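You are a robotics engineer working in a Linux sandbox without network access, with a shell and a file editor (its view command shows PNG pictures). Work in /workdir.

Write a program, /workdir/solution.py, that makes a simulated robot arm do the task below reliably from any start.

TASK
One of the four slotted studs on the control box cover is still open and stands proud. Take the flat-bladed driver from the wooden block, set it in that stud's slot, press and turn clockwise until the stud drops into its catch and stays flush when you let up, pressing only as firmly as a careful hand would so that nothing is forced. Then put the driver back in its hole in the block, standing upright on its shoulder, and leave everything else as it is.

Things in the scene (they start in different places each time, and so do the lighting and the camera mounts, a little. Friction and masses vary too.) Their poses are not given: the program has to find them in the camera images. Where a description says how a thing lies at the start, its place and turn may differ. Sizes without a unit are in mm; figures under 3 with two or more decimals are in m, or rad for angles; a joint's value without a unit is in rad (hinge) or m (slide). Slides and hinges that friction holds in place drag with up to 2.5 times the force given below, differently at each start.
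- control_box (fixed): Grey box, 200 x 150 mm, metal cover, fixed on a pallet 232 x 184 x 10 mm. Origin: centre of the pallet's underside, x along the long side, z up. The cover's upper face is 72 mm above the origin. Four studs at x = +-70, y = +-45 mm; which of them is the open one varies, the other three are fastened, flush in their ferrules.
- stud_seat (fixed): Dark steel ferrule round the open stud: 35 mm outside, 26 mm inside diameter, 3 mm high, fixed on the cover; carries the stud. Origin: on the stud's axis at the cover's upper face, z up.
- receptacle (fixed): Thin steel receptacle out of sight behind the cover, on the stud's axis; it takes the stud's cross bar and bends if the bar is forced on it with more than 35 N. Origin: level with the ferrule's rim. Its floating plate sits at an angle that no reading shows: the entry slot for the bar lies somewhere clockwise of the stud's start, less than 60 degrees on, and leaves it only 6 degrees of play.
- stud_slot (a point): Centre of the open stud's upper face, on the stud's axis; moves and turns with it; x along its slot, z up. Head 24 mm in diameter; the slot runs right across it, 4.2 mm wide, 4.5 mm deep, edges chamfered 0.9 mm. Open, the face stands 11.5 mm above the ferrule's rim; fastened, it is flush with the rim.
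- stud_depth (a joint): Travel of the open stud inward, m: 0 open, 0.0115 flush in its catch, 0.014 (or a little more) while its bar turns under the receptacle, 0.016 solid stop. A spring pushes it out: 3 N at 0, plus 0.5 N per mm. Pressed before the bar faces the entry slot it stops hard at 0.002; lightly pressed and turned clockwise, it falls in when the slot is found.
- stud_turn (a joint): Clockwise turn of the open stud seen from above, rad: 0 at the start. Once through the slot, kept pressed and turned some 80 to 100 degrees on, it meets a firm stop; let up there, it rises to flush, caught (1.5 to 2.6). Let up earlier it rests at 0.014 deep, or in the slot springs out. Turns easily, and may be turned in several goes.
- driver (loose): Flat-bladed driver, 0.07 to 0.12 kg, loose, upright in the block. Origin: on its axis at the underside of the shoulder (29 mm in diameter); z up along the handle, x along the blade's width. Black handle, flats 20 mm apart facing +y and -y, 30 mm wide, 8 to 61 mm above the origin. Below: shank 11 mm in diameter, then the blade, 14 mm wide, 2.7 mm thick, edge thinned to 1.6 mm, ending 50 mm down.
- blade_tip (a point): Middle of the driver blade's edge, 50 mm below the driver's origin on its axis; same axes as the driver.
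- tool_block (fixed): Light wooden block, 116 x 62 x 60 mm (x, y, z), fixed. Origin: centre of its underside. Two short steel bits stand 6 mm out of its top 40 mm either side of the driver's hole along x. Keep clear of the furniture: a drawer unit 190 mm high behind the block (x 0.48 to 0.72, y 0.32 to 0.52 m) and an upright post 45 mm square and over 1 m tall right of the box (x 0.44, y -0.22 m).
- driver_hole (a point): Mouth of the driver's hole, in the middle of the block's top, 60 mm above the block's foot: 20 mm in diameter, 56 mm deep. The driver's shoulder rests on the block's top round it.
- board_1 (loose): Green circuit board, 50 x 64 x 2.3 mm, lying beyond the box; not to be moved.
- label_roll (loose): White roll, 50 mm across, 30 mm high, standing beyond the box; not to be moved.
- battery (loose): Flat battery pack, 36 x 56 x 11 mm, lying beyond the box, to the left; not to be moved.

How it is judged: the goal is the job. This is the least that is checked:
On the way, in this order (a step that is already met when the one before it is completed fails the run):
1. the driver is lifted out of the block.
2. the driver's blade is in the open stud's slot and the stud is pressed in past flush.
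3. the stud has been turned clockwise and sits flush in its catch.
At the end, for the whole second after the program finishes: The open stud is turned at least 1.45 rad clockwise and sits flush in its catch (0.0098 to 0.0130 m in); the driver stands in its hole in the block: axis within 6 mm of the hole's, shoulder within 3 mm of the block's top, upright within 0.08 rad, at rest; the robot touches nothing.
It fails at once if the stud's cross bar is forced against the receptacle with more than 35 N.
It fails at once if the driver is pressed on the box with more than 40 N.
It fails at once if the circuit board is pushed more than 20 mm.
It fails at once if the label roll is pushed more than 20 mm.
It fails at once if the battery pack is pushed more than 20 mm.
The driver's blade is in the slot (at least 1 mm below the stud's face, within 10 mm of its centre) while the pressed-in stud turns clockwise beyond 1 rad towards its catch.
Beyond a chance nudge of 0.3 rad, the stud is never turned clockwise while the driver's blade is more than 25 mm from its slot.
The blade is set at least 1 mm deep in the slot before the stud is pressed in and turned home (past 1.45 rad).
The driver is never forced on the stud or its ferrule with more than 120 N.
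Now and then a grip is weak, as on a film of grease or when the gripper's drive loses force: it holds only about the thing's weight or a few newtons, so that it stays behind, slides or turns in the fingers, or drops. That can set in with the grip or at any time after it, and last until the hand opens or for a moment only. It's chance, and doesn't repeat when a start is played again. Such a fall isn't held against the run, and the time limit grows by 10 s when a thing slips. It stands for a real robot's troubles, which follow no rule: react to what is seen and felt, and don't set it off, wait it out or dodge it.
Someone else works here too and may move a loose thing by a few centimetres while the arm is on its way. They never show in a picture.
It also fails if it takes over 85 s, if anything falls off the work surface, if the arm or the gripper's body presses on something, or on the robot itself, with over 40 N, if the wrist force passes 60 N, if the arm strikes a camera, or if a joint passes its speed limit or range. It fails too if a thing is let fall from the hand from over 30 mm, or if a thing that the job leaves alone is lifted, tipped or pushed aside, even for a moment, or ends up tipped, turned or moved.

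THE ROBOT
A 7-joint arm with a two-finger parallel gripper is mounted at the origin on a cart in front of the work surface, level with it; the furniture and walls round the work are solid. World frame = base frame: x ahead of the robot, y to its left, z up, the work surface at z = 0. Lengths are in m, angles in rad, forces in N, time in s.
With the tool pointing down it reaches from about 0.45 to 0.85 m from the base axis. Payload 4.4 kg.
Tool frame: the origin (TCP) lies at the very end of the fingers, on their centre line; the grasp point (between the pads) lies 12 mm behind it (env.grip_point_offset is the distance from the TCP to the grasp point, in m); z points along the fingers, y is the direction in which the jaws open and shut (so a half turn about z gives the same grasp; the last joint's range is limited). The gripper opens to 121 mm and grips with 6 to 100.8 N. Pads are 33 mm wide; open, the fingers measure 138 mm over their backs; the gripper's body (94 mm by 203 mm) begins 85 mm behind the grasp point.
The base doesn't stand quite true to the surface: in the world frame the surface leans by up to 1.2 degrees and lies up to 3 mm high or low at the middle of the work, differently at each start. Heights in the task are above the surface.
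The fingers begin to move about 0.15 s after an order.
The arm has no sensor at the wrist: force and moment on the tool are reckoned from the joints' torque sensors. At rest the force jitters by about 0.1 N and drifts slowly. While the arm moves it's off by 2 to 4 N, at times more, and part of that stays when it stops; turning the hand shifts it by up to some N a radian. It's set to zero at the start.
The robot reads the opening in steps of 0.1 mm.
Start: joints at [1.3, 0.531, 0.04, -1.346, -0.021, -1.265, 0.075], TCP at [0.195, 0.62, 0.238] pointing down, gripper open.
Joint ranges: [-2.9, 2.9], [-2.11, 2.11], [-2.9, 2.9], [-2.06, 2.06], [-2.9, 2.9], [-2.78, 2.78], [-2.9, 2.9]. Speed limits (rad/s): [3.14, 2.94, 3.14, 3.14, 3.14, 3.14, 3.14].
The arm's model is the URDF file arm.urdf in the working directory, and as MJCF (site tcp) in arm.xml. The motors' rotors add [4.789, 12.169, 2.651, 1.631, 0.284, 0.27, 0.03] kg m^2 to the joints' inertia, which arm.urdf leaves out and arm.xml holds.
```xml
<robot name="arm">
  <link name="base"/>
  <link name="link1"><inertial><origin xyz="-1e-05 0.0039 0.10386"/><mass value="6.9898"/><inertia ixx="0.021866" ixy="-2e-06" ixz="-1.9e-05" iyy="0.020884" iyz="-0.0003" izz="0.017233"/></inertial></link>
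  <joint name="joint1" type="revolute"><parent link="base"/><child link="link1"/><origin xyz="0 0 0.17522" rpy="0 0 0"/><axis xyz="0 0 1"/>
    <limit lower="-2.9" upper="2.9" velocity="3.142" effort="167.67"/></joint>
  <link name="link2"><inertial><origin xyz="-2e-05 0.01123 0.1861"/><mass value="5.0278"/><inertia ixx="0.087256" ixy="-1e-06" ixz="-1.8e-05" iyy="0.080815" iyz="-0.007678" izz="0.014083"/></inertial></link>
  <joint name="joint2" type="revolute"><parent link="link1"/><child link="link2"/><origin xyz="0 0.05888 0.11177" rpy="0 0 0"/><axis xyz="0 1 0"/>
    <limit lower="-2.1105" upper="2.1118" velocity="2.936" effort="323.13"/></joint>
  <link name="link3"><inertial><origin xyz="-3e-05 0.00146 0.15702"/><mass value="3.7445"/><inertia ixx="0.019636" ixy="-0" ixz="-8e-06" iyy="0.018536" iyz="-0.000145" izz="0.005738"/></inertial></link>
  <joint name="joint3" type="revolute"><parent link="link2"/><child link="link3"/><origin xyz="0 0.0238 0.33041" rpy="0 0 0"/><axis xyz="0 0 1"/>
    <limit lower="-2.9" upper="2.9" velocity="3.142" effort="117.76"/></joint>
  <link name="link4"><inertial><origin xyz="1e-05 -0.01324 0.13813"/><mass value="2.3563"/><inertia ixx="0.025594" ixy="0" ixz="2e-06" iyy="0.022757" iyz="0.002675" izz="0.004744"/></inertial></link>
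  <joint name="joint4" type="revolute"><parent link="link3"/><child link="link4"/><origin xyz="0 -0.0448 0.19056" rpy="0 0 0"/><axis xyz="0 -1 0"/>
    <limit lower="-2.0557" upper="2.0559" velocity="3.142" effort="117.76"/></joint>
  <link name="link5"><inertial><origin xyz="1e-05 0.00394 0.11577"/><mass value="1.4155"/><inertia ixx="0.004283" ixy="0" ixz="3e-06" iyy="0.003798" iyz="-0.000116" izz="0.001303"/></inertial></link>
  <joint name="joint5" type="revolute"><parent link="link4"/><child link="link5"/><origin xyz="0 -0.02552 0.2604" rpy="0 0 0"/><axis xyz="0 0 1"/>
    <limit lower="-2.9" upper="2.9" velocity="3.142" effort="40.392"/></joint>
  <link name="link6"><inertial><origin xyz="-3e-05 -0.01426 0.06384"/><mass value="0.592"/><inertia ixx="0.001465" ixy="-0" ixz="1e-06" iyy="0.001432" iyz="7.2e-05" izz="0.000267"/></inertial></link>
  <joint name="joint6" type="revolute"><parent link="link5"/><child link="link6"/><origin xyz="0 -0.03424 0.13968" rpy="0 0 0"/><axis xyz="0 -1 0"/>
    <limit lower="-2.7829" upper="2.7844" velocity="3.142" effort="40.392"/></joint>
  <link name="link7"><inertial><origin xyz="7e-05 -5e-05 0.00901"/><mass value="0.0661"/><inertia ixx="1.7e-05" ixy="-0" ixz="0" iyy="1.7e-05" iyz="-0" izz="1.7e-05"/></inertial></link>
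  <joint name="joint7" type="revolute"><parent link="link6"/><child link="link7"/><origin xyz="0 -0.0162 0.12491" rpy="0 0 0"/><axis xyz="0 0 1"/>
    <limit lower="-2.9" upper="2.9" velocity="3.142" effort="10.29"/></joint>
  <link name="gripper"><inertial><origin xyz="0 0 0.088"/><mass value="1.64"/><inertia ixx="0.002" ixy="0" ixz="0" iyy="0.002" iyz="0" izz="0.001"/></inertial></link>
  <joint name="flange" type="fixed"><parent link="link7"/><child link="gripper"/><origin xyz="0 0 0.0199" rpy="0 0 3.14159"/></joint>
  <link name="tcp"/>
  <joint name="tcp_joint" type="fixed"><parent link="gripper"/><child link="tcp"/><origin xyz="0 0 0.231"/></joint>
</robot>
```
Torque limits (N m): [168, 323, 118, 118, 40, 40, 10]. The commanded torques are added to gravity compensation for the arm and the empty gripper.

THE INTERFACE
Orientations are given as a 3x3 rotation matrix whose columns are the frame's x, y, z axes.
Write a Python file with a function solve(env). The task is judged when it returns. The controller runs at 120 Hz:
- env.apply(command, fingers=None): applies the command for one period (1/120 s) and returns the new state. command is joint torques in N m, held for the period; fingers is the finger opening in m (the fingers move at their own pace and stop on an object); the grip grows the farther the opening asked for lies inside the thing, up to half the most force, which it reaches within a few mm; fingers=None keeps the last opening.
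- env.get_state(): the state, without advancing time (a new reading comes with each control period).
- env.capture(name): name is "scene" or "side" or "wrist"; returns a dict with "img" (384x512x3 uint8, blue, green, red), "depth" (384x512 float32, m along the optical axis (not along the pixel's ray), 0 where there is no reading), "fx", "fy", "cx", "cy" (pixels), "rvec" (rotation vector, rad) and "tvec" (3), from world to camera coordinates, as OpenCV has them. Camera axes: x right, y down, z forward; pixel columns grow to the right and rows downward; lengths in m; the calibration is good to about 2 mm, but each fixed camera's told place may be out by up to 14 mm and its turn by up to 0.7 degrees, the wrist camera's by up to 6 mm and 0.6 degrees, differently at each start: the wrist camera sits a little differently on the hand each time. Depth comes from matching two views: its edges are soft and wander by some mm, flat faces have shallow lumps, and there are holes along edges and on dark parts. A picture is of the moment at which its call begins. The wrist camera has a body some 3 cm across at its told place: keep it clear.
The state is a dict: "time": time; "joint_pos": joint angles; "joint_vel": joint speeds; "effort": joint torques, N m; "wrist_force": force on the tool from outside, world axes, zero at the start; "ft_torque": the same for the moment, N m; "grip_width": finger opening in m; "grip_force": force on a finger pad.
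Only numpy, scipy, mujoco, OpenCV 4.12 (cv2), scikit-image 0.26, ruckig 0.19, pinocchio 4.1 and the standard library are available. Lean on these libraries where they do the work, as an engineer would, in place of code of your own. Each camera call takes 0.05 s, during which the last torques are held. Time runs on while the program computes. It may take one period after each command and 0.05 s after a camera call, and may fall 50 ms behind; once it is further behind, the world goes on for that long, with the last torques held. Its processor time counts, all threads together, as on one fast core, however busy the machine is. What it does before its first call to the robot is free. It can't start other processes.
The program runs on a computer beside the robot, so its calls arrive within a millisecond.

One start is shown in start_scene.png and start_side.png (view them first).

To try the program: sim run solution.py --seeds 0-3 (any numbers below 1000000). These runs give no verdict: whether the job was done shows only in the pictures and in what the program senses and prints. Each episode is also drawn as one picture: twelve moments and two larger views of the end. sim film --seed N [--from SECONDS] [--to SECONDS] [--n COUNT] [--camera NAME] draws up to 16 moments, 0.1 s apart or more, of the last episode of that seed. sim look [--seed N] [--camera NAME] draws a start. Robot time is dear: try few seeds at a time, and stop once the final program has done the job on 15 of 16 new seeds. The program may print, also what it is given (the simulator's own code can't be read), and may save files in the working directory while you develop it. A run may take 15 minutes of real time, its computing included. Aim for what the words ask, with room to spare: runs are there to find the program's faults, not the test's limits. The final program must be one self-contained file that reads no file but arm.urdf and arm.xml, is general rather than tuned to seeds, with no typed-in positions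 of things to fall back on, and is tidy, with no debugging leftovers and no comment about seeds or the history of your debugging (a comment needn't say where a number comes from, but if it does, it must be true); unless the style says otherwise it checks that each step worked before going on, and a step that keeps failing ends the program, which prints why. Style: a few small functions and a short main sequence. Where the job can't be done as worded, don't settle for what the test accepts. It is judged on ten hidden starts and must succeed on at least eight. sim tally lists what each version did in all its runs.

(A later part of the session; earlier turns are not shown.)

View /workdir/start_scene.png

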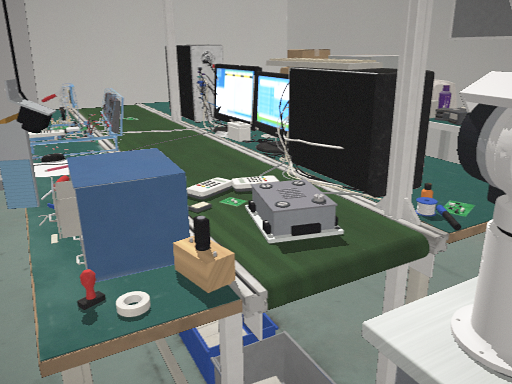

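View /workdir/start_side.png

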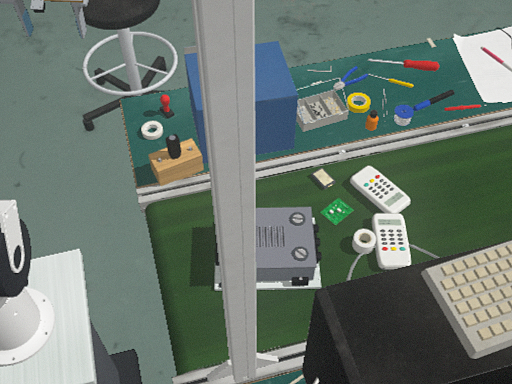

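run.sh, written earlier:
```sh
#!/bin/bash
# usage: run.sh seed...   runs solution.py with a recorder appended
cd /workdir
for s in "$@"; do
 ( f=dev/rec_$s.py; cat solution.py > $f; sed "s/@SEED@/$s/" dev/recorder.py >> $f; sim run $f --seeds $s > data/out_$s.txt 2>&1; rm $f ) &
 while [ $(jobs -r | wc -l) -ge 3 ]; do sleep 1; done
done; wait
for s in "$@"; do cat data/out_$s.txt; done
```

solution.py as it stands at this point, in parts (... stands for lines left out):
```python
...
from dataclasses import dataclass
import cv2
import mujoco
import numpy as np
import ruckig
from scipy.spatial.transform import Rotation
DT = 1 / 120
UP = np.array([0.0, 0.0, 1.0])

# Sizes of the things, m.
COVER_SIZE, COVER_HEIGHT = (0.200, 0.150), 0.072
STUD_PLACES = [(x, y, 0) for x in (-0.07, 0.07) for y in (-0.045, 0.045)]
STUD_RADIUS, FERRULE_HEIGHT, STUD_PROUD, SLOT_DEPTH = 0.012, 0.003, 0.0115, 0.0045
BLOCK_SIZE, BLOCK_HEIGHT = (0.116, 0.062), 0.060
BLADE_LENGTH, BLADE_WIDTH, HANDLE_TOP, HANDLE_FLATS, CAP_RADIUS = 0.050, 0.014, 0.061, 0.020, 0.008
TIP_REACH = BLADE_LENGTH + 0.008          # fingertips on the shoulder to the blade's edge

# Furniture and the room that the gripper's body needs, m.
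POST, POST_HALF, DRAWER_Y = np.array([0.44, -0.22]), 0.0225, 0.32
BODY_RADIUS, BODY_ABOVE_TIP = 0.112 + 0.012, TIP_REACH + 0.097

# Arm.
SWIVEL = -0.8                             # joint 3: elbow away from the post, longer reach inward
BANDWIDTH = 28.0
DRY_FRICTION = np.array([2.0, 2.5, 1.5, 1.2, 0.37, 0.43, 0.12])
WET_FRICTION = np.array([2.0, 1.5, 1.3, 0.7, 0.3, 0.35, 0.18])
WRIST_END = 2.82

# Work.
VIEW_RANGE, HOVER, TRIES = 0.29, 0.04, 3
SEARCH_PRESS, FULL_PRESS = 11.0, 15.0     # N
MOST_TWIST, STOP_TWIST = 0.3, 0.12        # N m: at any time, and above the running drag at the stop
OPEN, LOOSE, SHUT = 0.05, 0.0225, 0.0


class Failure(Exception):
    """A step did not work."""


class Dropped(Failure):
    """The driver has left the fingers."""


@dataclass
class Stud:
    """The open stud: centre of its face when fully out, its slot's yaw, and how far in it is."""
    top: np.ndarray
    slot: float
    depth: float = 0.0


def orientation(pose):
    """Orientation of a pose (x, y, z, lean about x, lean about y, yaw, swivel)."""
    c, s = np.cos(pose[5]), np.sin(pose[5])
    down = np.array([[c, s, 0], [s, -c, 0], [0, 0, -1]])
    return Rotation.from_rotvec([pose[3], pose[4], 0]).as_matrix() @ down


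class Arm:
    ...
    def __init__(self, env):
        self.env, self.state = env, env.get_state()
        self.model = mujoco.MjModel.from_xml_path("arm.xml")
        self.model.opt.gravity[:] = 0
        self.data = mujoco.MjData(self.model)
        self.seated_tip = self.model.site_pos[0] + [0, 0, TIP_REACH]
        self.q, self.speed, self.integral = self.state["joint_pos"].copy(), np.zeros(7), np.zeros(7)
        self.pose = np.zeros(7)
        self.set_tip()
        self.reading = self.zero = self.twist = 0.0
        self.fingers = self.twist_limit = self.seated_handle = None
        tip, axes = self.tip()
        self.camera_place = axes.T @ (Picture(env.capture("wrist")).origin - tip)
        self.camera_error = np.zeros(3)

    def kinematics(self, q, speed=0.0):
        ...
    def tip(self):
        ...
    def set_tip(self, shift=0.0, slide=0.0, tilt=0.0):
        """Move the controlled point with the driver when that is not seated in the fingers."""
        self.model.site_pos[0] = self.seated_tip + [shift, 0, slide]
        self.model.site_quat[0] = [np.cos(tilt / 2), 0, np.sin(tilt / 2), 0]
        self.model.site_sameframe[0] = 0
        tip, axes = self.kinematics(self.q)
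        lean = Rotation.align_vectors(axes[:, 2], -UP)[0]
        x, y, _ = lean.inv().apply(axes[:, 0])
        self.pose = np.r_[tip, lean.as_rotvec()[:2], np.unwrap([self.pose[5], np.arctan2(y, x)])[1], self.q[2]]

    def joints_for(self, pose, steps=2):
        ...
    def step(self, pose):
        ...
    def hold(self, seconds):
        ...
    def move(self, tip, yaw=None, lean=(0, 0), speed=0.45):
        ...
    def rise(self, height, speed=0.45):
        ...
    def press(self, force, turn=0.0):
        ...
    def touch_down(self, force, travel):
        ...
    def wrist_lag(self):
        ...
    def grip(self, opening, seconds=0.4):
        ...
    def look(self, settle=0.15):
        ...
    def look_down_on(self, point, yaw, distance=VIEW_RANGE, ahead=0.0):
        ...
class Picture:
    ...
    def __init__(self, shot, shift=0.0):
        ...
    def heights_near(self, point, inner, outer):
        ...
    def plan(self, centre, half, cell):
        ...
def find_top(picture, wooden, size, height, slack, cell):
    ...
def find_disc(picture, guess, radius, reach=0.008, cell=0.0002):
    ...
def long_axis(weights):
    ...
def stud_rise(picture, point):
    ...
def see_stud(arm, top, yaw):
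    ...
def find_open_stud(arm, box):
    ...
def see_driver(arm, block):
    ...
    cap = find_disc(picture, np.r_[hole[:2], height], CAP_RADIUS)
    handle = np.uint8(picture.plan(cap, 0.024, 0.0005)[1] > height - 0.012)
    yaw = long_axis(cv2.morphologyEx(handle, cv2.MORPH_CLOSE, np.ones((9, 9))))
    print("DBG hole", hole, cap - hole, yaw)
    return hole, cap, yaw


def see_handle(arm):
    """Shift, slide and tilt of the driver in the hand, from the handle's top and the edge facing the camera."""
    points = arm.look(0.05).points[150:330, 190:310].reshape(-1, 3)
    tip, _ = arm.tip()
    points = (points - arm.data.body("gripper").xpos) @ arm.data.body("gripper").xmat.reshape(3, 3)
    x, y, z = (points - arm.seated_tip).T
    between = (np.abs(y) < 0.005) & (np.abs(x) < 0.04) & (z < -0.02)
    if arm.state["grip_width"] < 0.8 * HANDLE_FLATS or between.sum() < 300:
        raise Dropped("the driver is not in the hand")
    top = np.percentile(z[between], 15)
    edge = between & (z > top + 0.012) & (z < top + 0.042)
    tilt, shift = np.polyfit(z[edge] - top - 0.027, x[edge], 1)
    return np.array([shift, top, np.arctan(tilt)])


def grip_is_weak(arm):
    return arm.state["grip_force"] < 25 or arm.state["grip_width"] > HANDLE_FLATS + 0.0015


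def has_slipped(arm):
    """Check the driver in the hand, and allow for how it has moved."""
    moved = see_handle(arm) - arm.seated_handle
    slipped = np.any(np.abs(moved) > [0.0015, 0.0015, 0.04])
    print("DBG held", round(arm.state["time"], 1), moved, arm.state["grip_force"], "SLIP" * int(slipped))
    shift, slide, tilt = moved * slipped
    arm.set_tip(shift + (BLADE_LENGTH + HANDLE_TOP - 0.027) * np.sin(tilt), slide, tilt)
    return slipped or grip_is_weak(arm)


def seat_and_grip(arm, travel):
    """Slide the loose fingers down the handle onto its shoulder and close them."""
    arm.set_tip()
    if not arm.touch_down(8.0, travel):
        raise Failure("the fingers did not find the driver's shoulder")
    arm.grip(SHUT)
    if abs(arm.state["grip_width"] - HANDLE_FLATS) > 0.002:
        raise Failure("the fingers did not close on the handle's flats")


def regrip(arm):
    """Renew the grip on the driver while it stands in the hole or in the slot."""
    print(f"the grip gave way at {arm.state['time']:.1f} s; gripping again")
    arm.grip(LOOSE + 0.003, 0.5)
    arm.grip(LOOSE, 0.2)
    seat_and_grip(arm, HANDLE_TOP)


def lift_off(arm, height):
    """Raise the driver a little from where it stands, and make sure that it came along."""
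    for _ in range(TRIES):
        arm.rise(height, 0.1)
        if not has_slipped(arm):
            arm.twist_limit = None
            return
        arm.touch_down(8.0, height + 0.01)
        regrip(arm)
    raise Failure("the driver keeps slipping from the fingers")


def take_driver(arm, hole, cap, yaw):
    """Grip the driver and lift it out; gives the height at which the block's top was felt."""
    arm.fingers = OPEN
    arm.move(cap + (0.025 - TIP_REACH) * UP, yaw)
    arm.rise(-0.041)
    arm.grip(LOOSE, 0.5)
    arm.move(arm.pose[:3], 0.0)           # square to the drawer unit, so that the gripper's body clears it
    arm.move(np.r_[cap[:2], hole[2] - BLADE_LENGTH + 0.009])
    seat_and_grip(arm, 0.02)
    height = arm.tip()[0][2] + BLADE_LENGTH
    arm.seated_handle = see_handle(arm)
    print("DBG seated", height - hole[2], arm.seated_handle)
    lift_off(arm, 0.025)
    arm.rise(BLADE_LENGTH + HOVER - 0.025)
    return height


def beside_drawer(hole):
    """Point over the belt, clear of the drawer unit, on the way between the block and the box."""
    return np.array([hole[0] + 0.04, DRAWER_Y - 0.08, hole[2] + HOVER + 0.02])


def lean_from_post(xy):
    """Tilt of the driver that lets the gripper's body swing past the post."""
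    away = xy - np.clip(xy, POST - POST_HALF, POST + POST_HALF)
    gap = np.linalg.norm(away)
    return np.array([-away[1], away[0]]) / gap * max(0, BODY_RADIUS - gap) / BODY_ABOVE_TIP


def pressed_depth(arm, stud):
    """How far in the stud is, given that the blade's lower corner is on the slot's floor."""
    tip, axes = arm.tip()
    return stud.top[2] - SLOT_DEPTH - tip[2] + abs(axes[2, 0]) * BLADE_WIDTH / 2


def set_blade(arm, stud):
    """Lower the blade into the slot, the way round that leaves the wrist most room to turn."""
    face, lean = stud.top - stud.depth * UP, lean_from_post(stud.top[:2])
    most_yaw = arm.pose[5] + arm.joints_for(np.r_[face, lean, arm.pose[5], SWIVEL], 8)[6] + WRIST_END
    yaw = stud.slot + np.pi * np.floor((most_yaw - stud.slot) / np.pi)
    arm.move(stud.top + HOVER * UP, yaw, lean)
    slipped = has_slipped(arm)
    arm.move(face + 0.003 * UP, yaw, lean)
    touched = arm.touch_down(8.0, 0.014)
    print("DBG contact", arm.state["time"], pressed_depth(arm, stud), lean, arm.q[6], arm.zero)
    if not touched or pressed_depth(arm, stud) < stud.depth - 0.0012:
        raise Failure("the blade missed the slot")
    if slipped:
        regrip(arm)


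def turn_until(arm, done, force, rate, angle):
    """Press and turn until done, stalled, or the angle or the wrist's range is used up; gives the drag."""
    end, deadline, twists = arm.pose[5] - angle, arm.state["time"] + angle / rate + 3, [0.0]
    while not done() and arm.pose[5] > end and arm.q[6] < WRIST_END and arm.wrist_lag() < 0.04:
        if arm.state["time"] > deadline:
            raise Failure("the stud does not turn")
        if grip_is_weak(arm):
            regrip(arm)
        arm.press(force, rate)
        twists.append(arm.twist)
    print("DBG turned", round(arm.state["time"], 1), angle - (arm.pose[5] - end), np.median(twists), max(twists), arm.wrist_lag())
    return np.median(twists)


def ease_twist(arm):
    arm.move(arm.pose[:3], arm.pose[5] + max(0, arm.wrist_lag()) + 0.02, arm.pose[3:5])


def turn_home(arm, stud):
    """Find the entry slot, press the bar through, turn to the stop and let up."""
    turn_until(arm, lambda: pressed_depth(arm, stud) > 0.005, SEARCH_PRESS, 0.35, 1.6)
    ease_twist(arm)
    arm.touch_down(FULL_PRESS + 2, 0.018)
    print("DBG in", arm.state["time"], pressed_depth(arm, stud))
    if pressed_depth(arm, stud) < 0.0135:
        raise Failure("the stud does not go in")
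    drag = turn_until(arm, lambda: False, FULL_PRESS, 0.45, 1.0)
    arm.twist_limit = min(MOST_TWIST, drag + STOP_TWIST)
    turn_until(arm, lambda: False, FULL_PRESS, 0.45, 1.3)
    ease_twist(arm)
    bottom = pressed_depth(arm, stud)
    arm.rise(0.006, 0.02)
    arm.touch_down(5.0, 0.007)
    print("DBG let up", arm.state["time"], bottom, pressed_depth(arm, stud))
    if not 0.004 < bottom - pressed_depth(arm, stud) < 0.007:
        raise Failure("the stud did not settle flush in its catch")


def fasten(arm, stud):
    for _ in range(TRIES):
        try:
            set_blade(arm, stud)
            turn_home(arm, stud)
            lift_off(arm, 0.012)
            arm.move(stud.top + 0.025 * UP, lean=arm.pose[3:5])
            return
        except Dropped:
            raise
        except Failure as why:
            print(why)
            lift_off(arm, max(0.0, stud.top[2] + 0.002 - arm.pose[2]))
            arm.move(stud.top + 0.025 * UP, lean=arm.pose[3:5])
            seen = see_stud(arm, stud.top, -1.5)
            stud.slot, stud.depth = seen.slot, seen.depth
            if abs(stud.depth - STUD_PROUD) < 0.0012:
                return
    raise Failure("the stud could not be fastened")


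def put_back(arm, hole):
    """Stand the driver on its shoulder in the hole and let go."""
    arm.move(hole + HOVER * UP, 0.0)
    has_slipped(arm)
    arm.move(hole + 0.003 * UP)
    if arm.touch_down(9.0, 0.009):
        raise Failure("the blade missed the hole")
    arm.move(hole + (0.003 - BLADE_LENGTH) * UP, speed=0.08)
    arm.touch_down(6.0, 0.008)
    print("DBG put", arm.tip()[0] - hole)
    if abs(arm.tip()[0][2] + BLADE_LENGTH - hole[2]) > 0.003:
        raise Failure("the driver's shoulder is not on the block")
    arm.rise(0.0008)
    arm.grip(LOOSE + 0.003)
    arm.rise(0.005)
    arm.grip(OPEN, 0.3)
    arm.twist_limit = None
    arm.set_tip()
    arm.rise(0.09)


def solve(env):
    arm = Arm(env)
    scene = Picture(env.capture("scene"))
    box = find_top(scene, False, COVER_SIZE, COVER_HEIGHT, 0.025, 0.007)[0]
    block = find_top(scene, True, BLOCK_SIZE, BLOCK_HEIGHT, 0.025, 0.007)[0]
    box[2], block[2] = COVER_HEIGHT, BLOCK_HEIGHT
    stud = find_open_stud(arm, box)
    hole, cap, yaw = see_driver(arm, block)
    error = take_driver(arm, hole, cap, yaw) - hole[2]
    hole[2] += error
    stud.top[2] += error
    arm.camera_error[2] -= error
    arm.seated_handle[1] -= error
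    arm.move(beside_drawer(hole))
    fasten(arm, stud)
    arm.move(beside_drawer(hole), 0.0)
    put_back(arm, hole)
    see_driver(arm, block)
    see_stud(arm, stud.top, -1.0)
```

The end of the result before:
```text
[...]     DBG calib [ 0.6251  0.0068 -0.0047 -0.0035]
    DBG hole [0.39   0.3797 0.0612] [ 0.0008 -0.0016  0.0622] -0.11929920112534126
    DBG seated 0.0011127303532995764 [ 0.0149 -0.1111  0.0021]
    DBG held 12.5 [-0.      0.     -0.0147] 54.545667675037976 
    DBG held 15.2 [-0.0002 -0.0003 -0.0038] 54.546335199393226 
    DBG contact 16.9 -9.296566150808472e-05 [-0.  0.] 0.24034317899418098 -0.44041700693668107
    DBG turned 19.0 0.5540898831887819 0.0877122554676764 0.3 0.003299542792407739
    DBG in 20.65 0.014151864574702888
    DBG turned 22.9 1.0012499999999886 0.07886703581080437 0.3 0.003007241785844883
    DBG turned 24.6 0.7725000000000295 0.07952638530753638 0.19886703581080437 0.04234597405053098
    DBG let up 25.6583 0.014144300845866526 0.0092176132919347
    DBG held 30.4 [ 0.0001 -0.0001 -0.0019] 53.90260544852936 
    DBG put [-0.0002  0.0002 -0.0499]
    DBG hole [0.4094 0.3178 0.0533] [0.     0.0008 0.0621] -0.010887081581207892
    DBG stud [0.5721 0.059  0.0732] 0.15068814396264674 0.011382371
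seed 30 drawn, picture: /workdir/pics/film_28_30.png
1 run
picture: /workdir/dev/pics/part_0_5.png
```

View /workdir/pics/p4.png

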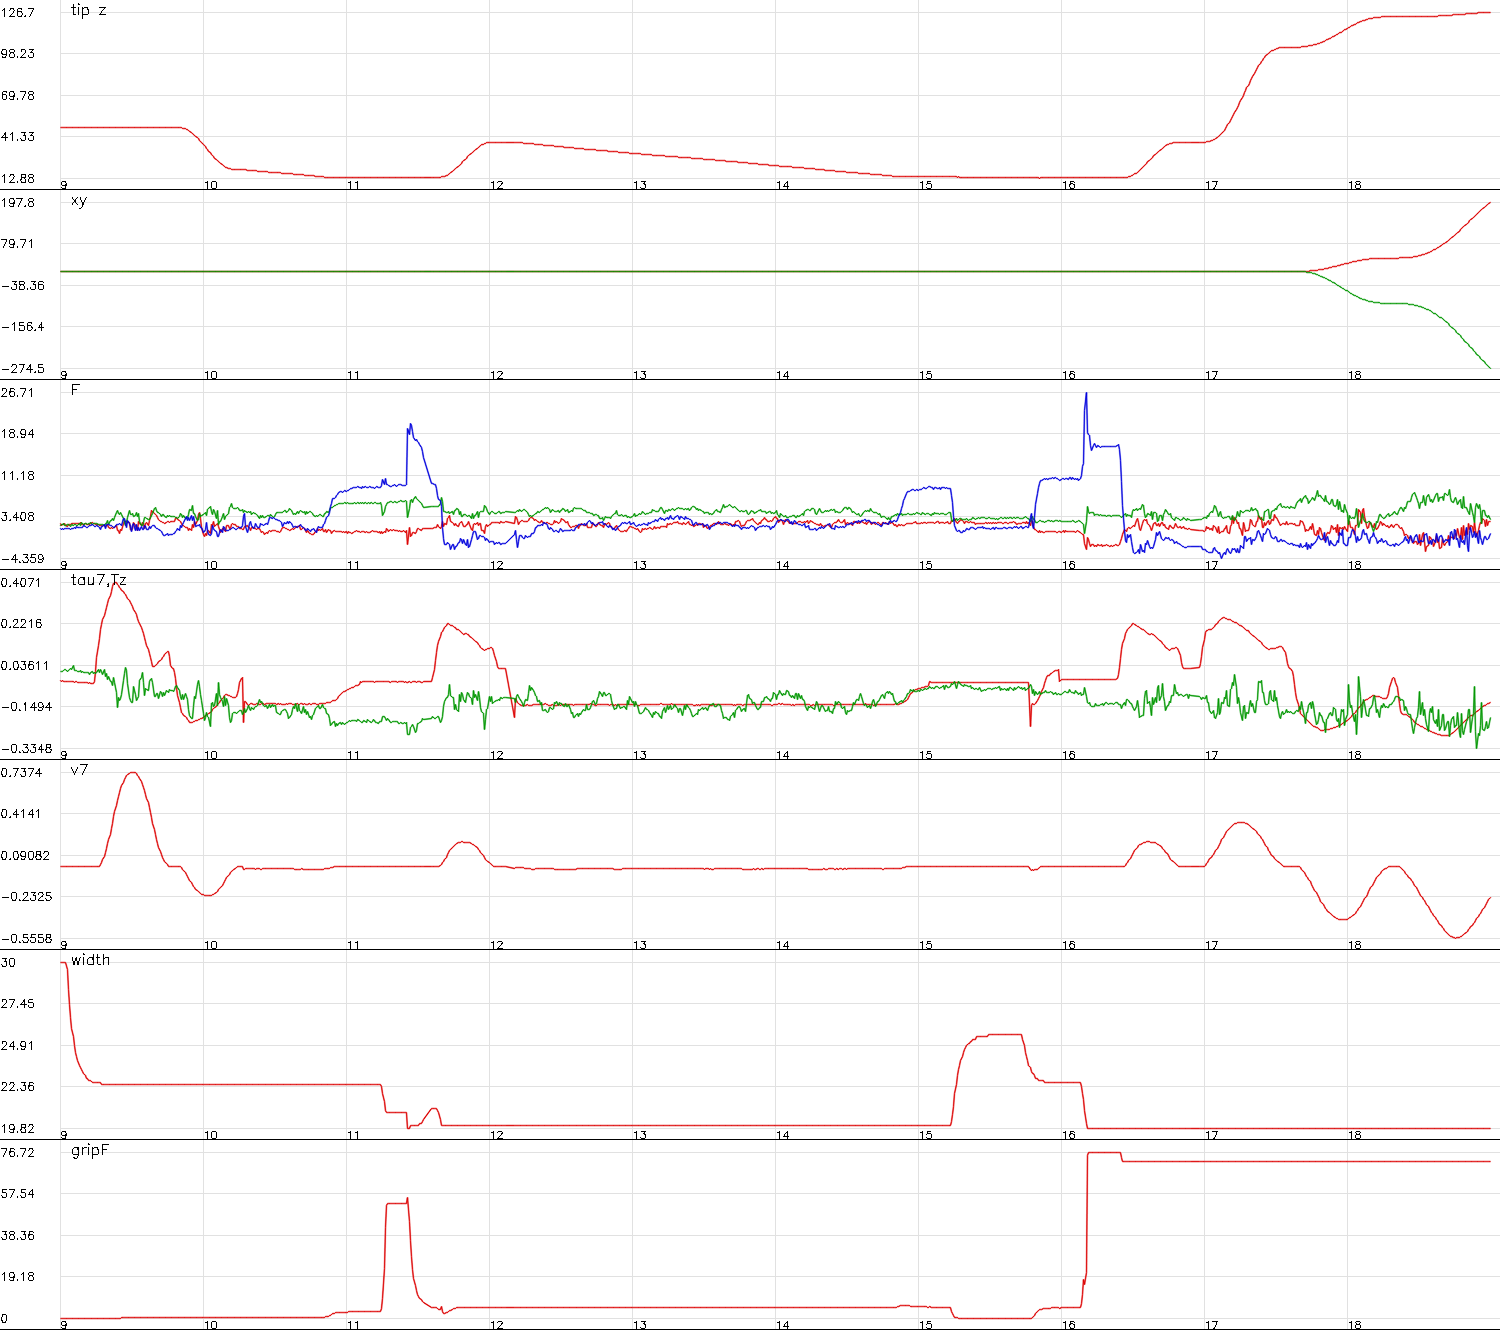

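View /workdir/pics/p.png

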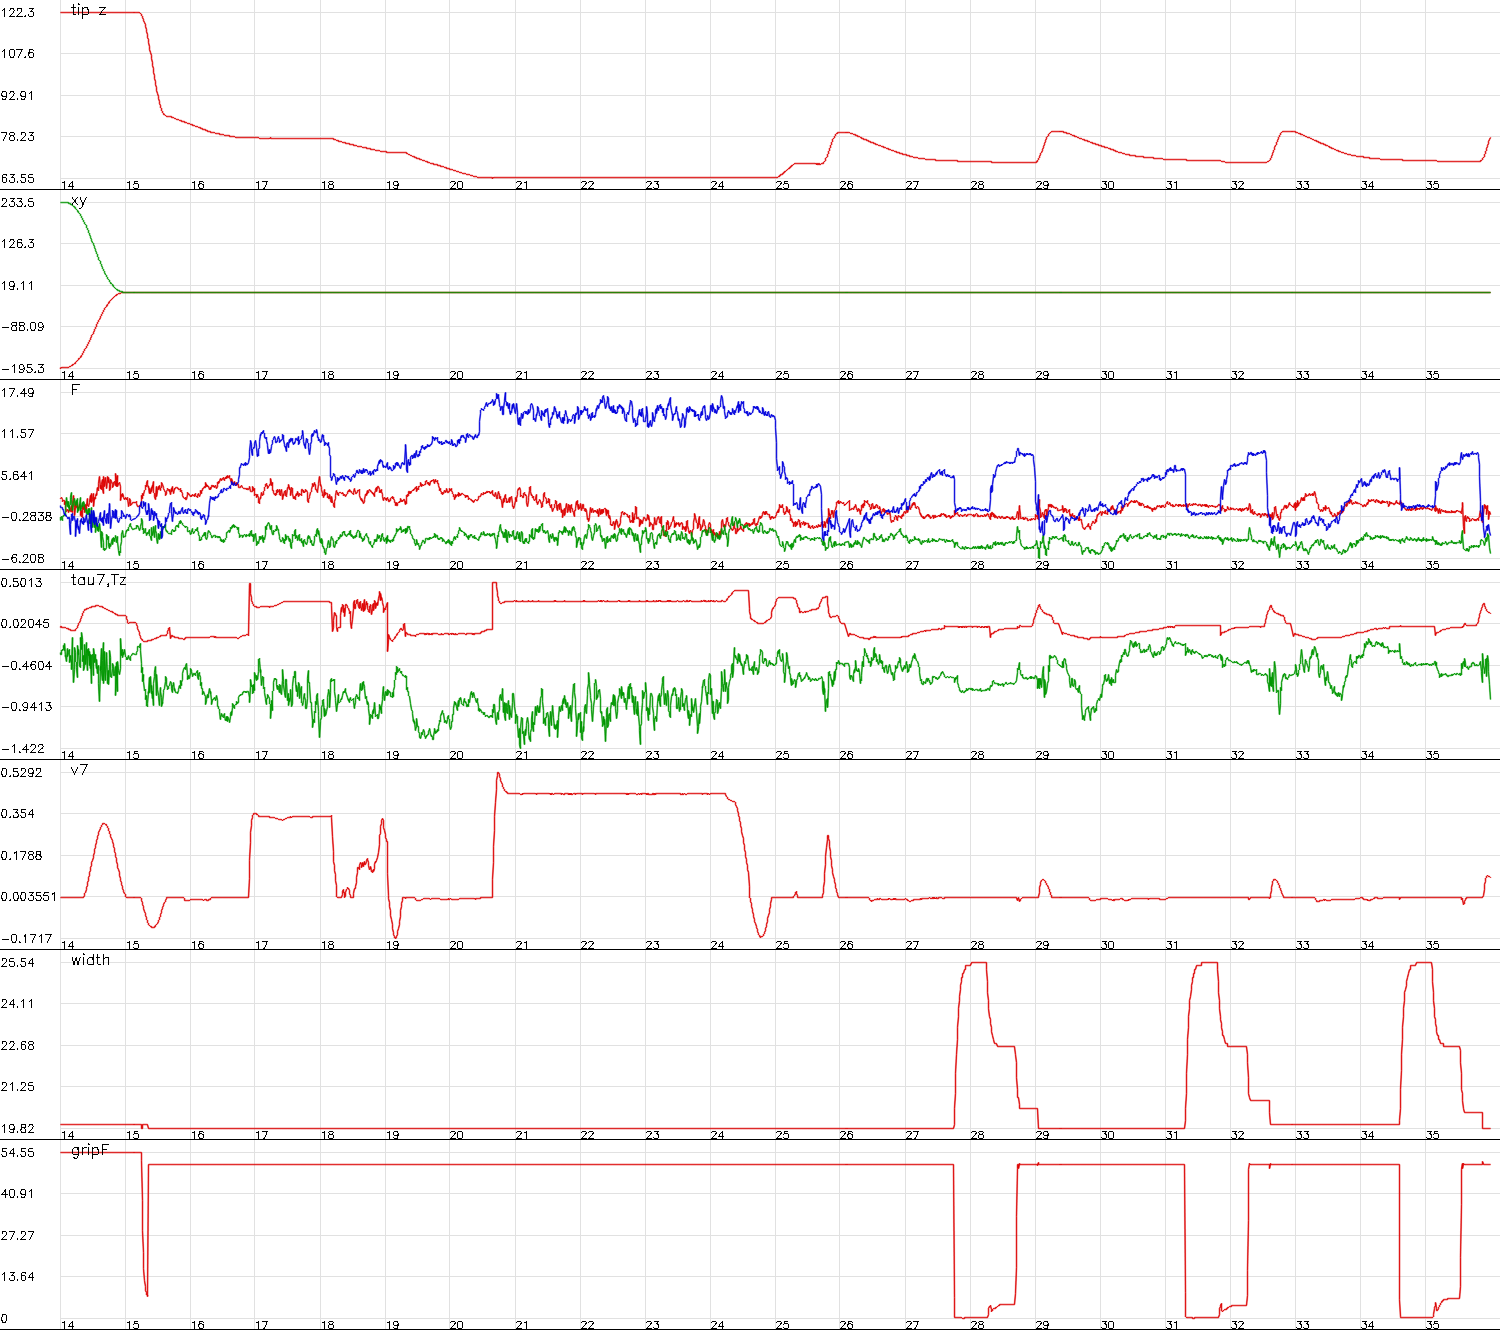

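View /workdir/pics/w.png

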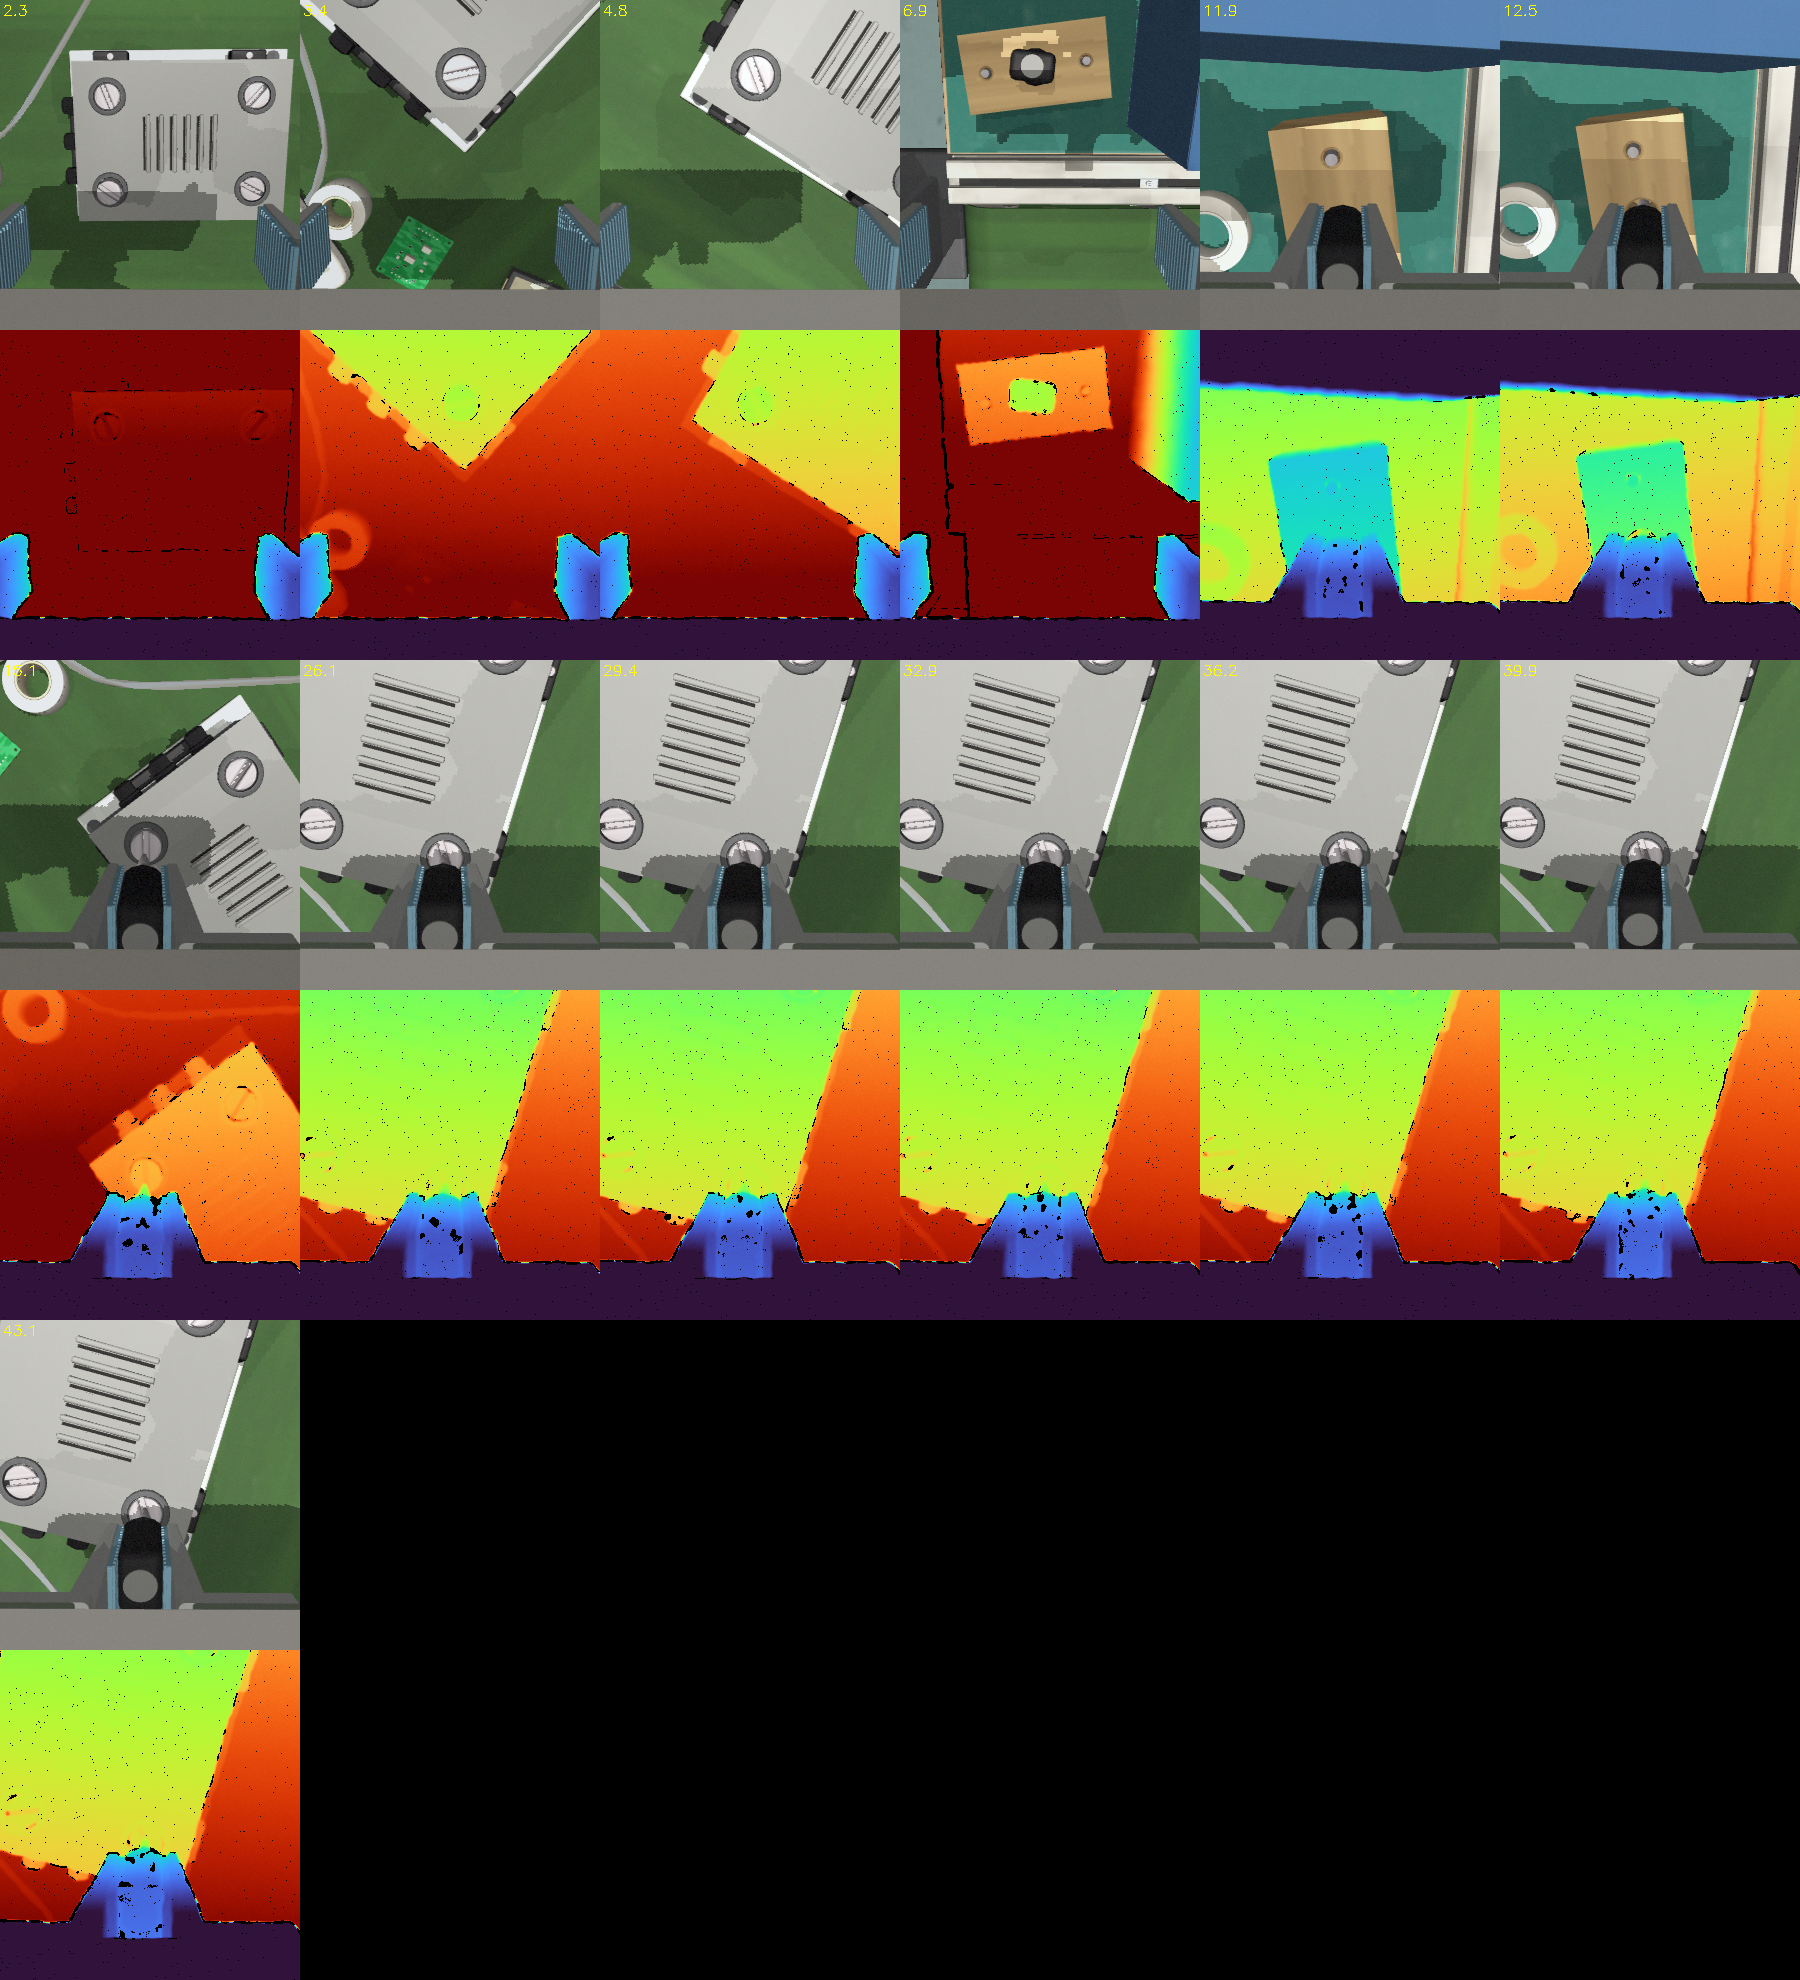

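```bash
cd /workdir; rm -rf dev/pics; cp solution.py dev/v2.py; python3 - <<'E'
s=open('solution.py').read()
def rep(a,b):
    global s
    assert s.count(a)==1,(a,s.count(a)); s=s.replace(a,b)
rep("TIP_REACH = BLADE_LENGTH + 0.008          # fingertips on the shoulder to the blade's edge","TIP_REACH = BLADE_LENGTH + 0.017          # fingertips to the blade's edge; they stay clear of the shoulder")
rep("POST, POST_HALF, DRAWER_Y = np.array([0.44, -0.22]), 0.0225, 0.32","POST, POST_HALF, DRAWER_CORNER = np.array([0.44, -0.22]), 0.0225, np.array([0.48, 0.32])")
rep("TIP_REACH + 0.097","TIP_REACH + 0.091")
rep("VIEW_RANGE, HOVER, TRIES = 0.29, 0.04, 3","VIEW_RANGE, TRIES = 0.30, 3")
rep("OPEN, LOOSE, SHUT = 0.05, 0.0225, 0.0","OPEN, FREE, LOOSE, SHUT = 0.05, 0.026, 0.023, 0.0")
rep("self.seated_handle = None","self.handle_at_grip = self.handle_now = None")
s=s.replace("seated_tip","usual_tip").replace("when that is not seated in the fingers","when that has slipped in the fingers")
s=s[:s.index("def see_handle")]+'''def see_handle(arm):
    """Shift, slide and tilt of the driver in the hand, from the handle's top and the edge facing the camera."""
    points = arm.look(0.05).points[150:330, 190:310].reshape(-1, 3)
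    arm.tip()
    hand = arm.data.body("gripper")
    x, y, z = ((points - hand.xpos) @ hand.xmat.reshape(3, 3) - arm.usual_tip).T
    between = (np.abs(y) < 0.005) & (np.abs(x) < 0.04) & (z < -0.02)
    top = np.percentile(z[between], 15) if between.any() else 0.0
    edge = between & (np.abs(z - top - HANDLE_MIDDLE) < 0.015)
    if arm.state["grip_width"] < 0.8 * HANDLE_FLATS or edge.sum() < 50:
        raise Dropped("the driver is not in the hand")
    slope, shift = np.polyfit(z[edge] - top - HANDLE_MIDDLE, x[edge], 1)
    return np.array([shift, top, np.arctan(slope)])


def grip_is_weak(arm):
    return arm.state["grip_force"] < 25 or arm.state["grip_width"] > HANDLE_FLATS + 0.002


def has_slipped(arm):
    """Tell whether the driver has moved in the hand since the last look, and allow for it."""
    handle = see_handle(arm)
    moved = np.any(np.abs(handle - arm.handle_now) > [0.0015, 0.001, 0.04])
    print("DBG held", round(arm.state["time"], 1), handle - arm.handle_at_grip, round(arm.state["grip_force"]), round(arm.state["grip_width"], 4), "SLIP" * int(moved))
    if moved:
        arm.handle_now = handle
        shift, slide, tilt = handle - arm.handle_at_grip
        length = BLADE_LENGTH + HANDLE_TOP
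        arm.set_tip(shift + (length - HANDLE_MIDDLE) * np.sin(tilt), slide - length * (1 - np.cos(tilt)), tilt)
    return moved or grip_is_weak(arm)


def regrip(arm):
    """Stand the driver in the hole or slot below it, let go, and grip it at the usual height again."""
    print(f"the driver slipped; gripping it again at {arm.state['time']:.1f} s")
    arm.touch_down(6.0, 0.06)
    arm.rise(0.002)
    has_slipped(arm)
    tip, lean = arm.pose[:3] - 0.001 * UP, arm.pose[3:5]
    arm.grip(FREE, 0.5)
    arm.set_tip()
    arm.handle_now = arm.handle_at_grip
    arm.move(tip, lean=lean, speed=0.06)
    arm.grip(SHUT)
    has_slipped(arm)


def lift_off(arm, height):
    """Raise the tip to this height, making sure that the driver comes along."""
    for _ in range(TRIES):
        arm.rise(height - arm.pose[2], 0.1)
        if not has_slipped(arm):
            arm.twist_limit = None
            return
        regrip(arm)
    raise Dropped("the driver keeps slipping from the fingers")


def take_driver(arm, hole, cap, yaw):
    """Grip the handle by its flats and lift the driver out of the block."""
    arm.fingers = OPEN
    arm.move(cap + (0.025 - TIP_REACH) * UP, yaw)
    arm.rise(-0.04)
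    arm.grip(LOOSE, 0.5)
    arm.move(arm.pose[:3], 0.0)           # square to the drawer unit, so that the gripper's body clears it
    arm.move(np.r_[cap[:2], hole[2] - BLADE_LENGTH], speed=0.08)
    arm.grip(SHUT)
    arm.handle_at_grip = arm.handle_now = see_handle(arm)
    print("DBG seated", arm.handle_at_grip, arm.state["grip_width"])
    lift_off(arm, hole[2] - 0.025)
    arm.rise(0.065)


def carry(arm, tip, yaw, lean=(0, 0)):
    """Take the driver there, round the drawer unit's corner if the straight way is too near it."""
    way = np.linspace(arm.pose[:2], tip[:2])
    if np.linalg.norm(np.minimum(way - DRAWER_CORNER, 0), axis=1).min() < 0.055:
        arm.move(np.r_[DRAWER_CORNER - [0.05, 0.07], max(tip[2], arm.pose[2])], 0.0)
    arm.move(tip, yaw, lean)


def lean_from_post(xy):
    """Tilt of the driver that lets the gripper's body swing past the post."""
    away = xy - np.clip(xy, POST - POST_HALF, POST + POST_HALF)
    gap = np.linalg.norm(away)
    return np.array([-away[1], away[0]]) / gap * max(0, BODY_RADIUS - gap) / BODY_ABOVE_TIP


def pressed_depth(arm, stud):
    """How far in the stud is, given that the blade's lower corner is on the slot's floor."""
    tip, axes = arm.tip()
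    return stud.top[2] - SLOT_DEPTH - tip[2] + abs(axes[2, 0]) * BLADE_WIDTH / 2


def set_blade(arm, stud):
    """Lower the blade into the slot, the way round that leaves the wrist most room to turn."""
    face, lean = stud.top - stud.depth * UP, lean_from_post(stud.top[:2])
    most_yaw = arm.pose[5] + arm.joints_for(np.r_[face, lean, arm.pose[5], SWIVEL], 8)[6] + WRIST_END
    yaw = stud.slot + np.pi * np.floor((most_yaw - stud.slot) / np.pi)
    carry(arm, stud.top + 0.025 * UP, yaw, lean)
    slipped = has_slipped(arm)
    arm.move(face + 0.003 * UP, yaw, lean)
    if slipped:
        regrip(arm)
    touched = arm.touch_down(8.0, 0.014)
    print("DBG contact", arm.state["time"], pressed_depth(arm, stud), lean, arm.q[6], arm.zero)
    if not touched or pressed_depth(arm, stud) < stud.depth - 0.0012:
        raise Failure("the blade missed the slot")


def turn(arm, force, rate, angle, done=lambda: False):
    """Press and turn until done, stalled, or the angle or the wrist's range is used up; gives the drag."""
    end, deadline, twists = arm.pose[5] - angle, arm.state["time"] + angle / rate + 3, [0.0]
    while not done() and arm.pose[5] > end and arm.q[6] < WRIST_END and arm.wrist_lag() < 0.04:
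        if grip_is_weak(arm) or arm.state["time"] > deadline:
            raise Failure("the turn was broken off")
        arm.press(force, rate)
        twists.append(arm.twist)
    print("DBG turned", round(arm.state["time"], 1), np.array([angle - (arm.pose[5] - end), np.median(twists), arm.wrist_lag()]))
    return np.median(twists)


def ease_twist(arm):
    arm.move(arm.pose[:3], arm.pose[5] + max(0, arm.wrist_lag()) + 0.02, arm.pose[3:5])


def turn_home(arm, stud):
    """Find the entry slot, press the bar through, turn to the stop and let up."""
    turn(arm, SEARCH_PRESS, 0.35, 1.6, done=lambda: pressed_depth(arm, stud) > 0.005)
    ease_twist(arm)
    arm.touch_down(FULL_PRESS + 2, 0.018)
    print("DBG in", arm.state["time"], pressed_depth(arm, stud))
    if has_slipped(arm) or pressed_depth(arm, stud) < 0.0135:
        raise Failure("the stud did not go in")
    arm.twist_limit = min(MOST_TWIST, turn(arm, FULL_PRESS, 0.45, 1.0) + STOP_TWIST)
    turn(arm, FULL_PRESS, 0.45, 1.3)
    ease_twist(arm)
    bottom = pressed_depth(arm, stud)
    arm.rise(0.006, 0.02)
    arm.touch_down(5.0, 0.007)
    print("DBG let up", arm.state["time"], bottom, pressed_depth(arm, stud))
    if not 0.004 < bottom - pressed_depth(arm, stud) < 0.007:
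        raise Failure("the stud did not settle flush in its catch")


def fasten(arm, stud):
    """Fasten the stud, in several goes if need be, and withdraw the blade."""
    for _ in range(TRIES):
        try:
            set_blade(arm, stud)
            turn_home(arm, stud)
            stud.depth = STUD_PROUD
        except Failure as why:
            print(why)
            ease_twist(arm)
        lift_off(arm, stud.top[2] + (-0.004 if stud.is_flush() else 0.001))
        arm.move(stud.top + 0.02 * UP, lean=arm.pose[3:5])
        if not stud.is_flush():
            seen = see_stud(arm, stud.top, -1.5)
            stud.slot, stud.depth = seen.slot, seen.depth
        if stud.is_flush():
            return


def put_back(arm, hole):
    """Stand the driver on its shoulder in the hole and let go."""
    carry(arm, hole + 0.04 * UP, 0.0)
    has_slipped(arm)
    for shift in (0, 0.003, -0.003):
        arm.move(hole + [shift, 0, 0.003])
        if not arm.touch_down(9.0, 0.009):
            break
        arm.rise(0.004)
    else:
        raise Failure("the blade keeps missing the hole")
    arm.move(arm.pose[:3] - (BLADE_LENGTH - 0.01) * UP, speed=0.08)
    if not arm.touch_down(6.0, 0.025):
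        raise Failure("the driver's shoulder did not meet the block")
    print("DBG put", arm.tip()[0] - hole)
    arm.rise(0.001)
    arm.grip(FREE)
    arm.rise(0.005)
    arm.grip(OPEN, 0.3)


def clear_hand(arm):
    """Open the fingers and rise clear of the driver."""
    arm.fingers, arm.twist_limit = OPEN, None
    arm.set_tip()
    arm.move(np.r_[arm.pose[:2], max(arm.pose[2], 0.14)])


def do_job(arm):
    scene = Picture(arm.env.capture("scene"))
    box = find_top(scene, False, COVER_SIZE, COVER_HEIGHT, 0.025, 0.007)[0]
    block = find_top(scene, True, BLOCK_SIZE, BLOCK_HEIGHT, 0.025, 0.007)[0]
    box[2], block[2] = COVER_HEIGHT, BLOCK_HEIGHT
    stud = find_open_stud(arm, box)
    hole, cap, yaw = see_driver(arm, block)
    for _ in range(TRIES):
        try:
            take_driver(arm, hole, cap, yaw)
            fasten(arm, stud)
            put_back(arm, hole)
        except Dropped as why:
            print(why)
        clear_hand(arm)
        hole, cap, yaw = see_driver(arm, block)
        seen = see_stud(arm, stud.top, -1.0)
        stud.slot, stud.depth = seen.slot, seen.depth
        if stud.is_flush():
            return
        arm.rise(0.03)
    raise Failure("the stud could not be fastened")


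def solve(env):
    try:
        do_job(Arm(env))
        print("done: the stud is flush and the driver stands in the block")
    except (Failure, Dropped) as why:
        print("stopped:", why)
'''
rep("class Dropped(Failure):","class Dropped(Exception):")
rep('''    depth: float = 0.0
''','''    depth: float = 0.0

    def is_flush(self):
        return abs(self.depth - STUD_PROUD) < 0.0013
''')
rep("TIP_REACH = BLADE","HANDLE_MIDDLE = 0.027                     # below the handle's top\nTIP_REACH = BLADE")
open('solution.py','w').write(s)
E
dev/run.sh 5 33 34 | grep -v "drawn\|1 run\|printed"
```

```text
seed 5: ran (38.44 s, 0.11 s of it while the program computed)
  peaks (forces smoothed over 0.04 s; joint_speed as a share of its limit): {'wrist_N': 14.47, 'joint_speed': 0.62}
    DBG box [ 0.5558 -0.0411  0.066 ] 0.010315259300906742 [-0.0007 -0.0005 -0.0006  0.0111]
    DBG stud [0.6193 0.0062 0.0809] -0.651844252752678 0.00045801792
    DBG stud [0.6247 0.001  0.0813] -0.6277877952543185 9.895209e-05
    DBG calib [ 0.6251  0.0068 -0.0047 -0.0035]
    DBG hole [0.39   0.3798 0.0611] [ 0.0008 -0.0016  0.0622] -0.13185983068169835
    DBG seated [ 0.0155 -0.1124  0.003 ] 0.019817
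    DBG held 11.6 [-0.     -0.     -0.0124] 50 0.0198 
    DBG held 14.2 [-0.0003 -0.0002 -0.0168] 50 0.0198 
    DBG contact 16.1917 0.0020521332891726323 [-0.  0.] 0.25092378842835095 -0.5224989010529856
    DBG turned 17.8 [ 0.4446  0.0855 -0.0001]
    DBG in 19.525 0.01627512517597396
    DBG held 19.6 [-0.0001 -0.0002 -0.0095] 50 0.0198 
    DBG turned 21.9 [1.0012 0.0808 0.003 ]
    DBG turned 23.8 [0.8738 0.0809 0.0422]
    DBG let up 24.7083 0.01623049666564545 0.011125133231644522
    DBG held 25.2 [-0.     -0.0002 -0.0128] 50 0.0198 
    DBG held 28.6 [-0.0002 -0.0002 -0.017 ] 50 0.0198 
    DBG put [-0.0001  0.0001 -0.0499]
    DBG hole [0.3901 0.3797 0.0612] [ 0.0004 -0.0002  0.0622] -0.013411456649799557
    DBG stud [0.6251 0.0068 0.0698] 0.5654831325518136 0.01139611
    done: the stud is flush and the driver stands in the block
seed 33: ran (4.75 s)
  peaks (forces smoothed over 0.04 s; joint_speed as a share of its limit): {'wrist_N': 2.6, 'joint_speed': 0.65}
    DBG box [0.6445 0.0595 0.0717] 2.958829628515634 [-0.0001 -0.0006  0.0109 -0.0004]
    stopped: cannot make out a round face
seed 34: ran (22.47 s, 0.06 s of it while the program computed)
  peaks (forces smoothed over 0.04 s; joint_speed as a share of its limit): {'wrist_N': 3.72, 'joint_speed': 0.86}
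    DBG box [0.6149 0.069  0.0705] 2.915262576768864 [-0.0006 -0.0008  0.011  -0.0005]
    DBG stud [0.5561 0.1259 0.0852] -0.6681796599454618 0.00016473327
    DBG stud [0.5523 0.1263 0.0851] -0.6166245518375768 0.00023548398
    DBG calib [ 0.554   0.1239  0.003  -0.0001]
    DBG hole [0.3913 0.3692 0.0605] [0.0006 0.     0.0621] 0.0008135532188366587
    DBG seated [ 0.0134 -0.1121 -0.0513] 0.019817
    DBG held 11.1 [0.0013 0.     0.0233] 50 0.0198 
    DBG held 14.5 [ 0.0008 -0.0002  0.1973] 50 0.0198 SLIP
    the driver slipped; gripping it again at 15.2 s
    DBG held 17.7 [-0.0003 -0.0008  0.1459] 50 0.0198 SLIP
    the driver is not in the hand
    stopped: the driver is not standing in the block
```

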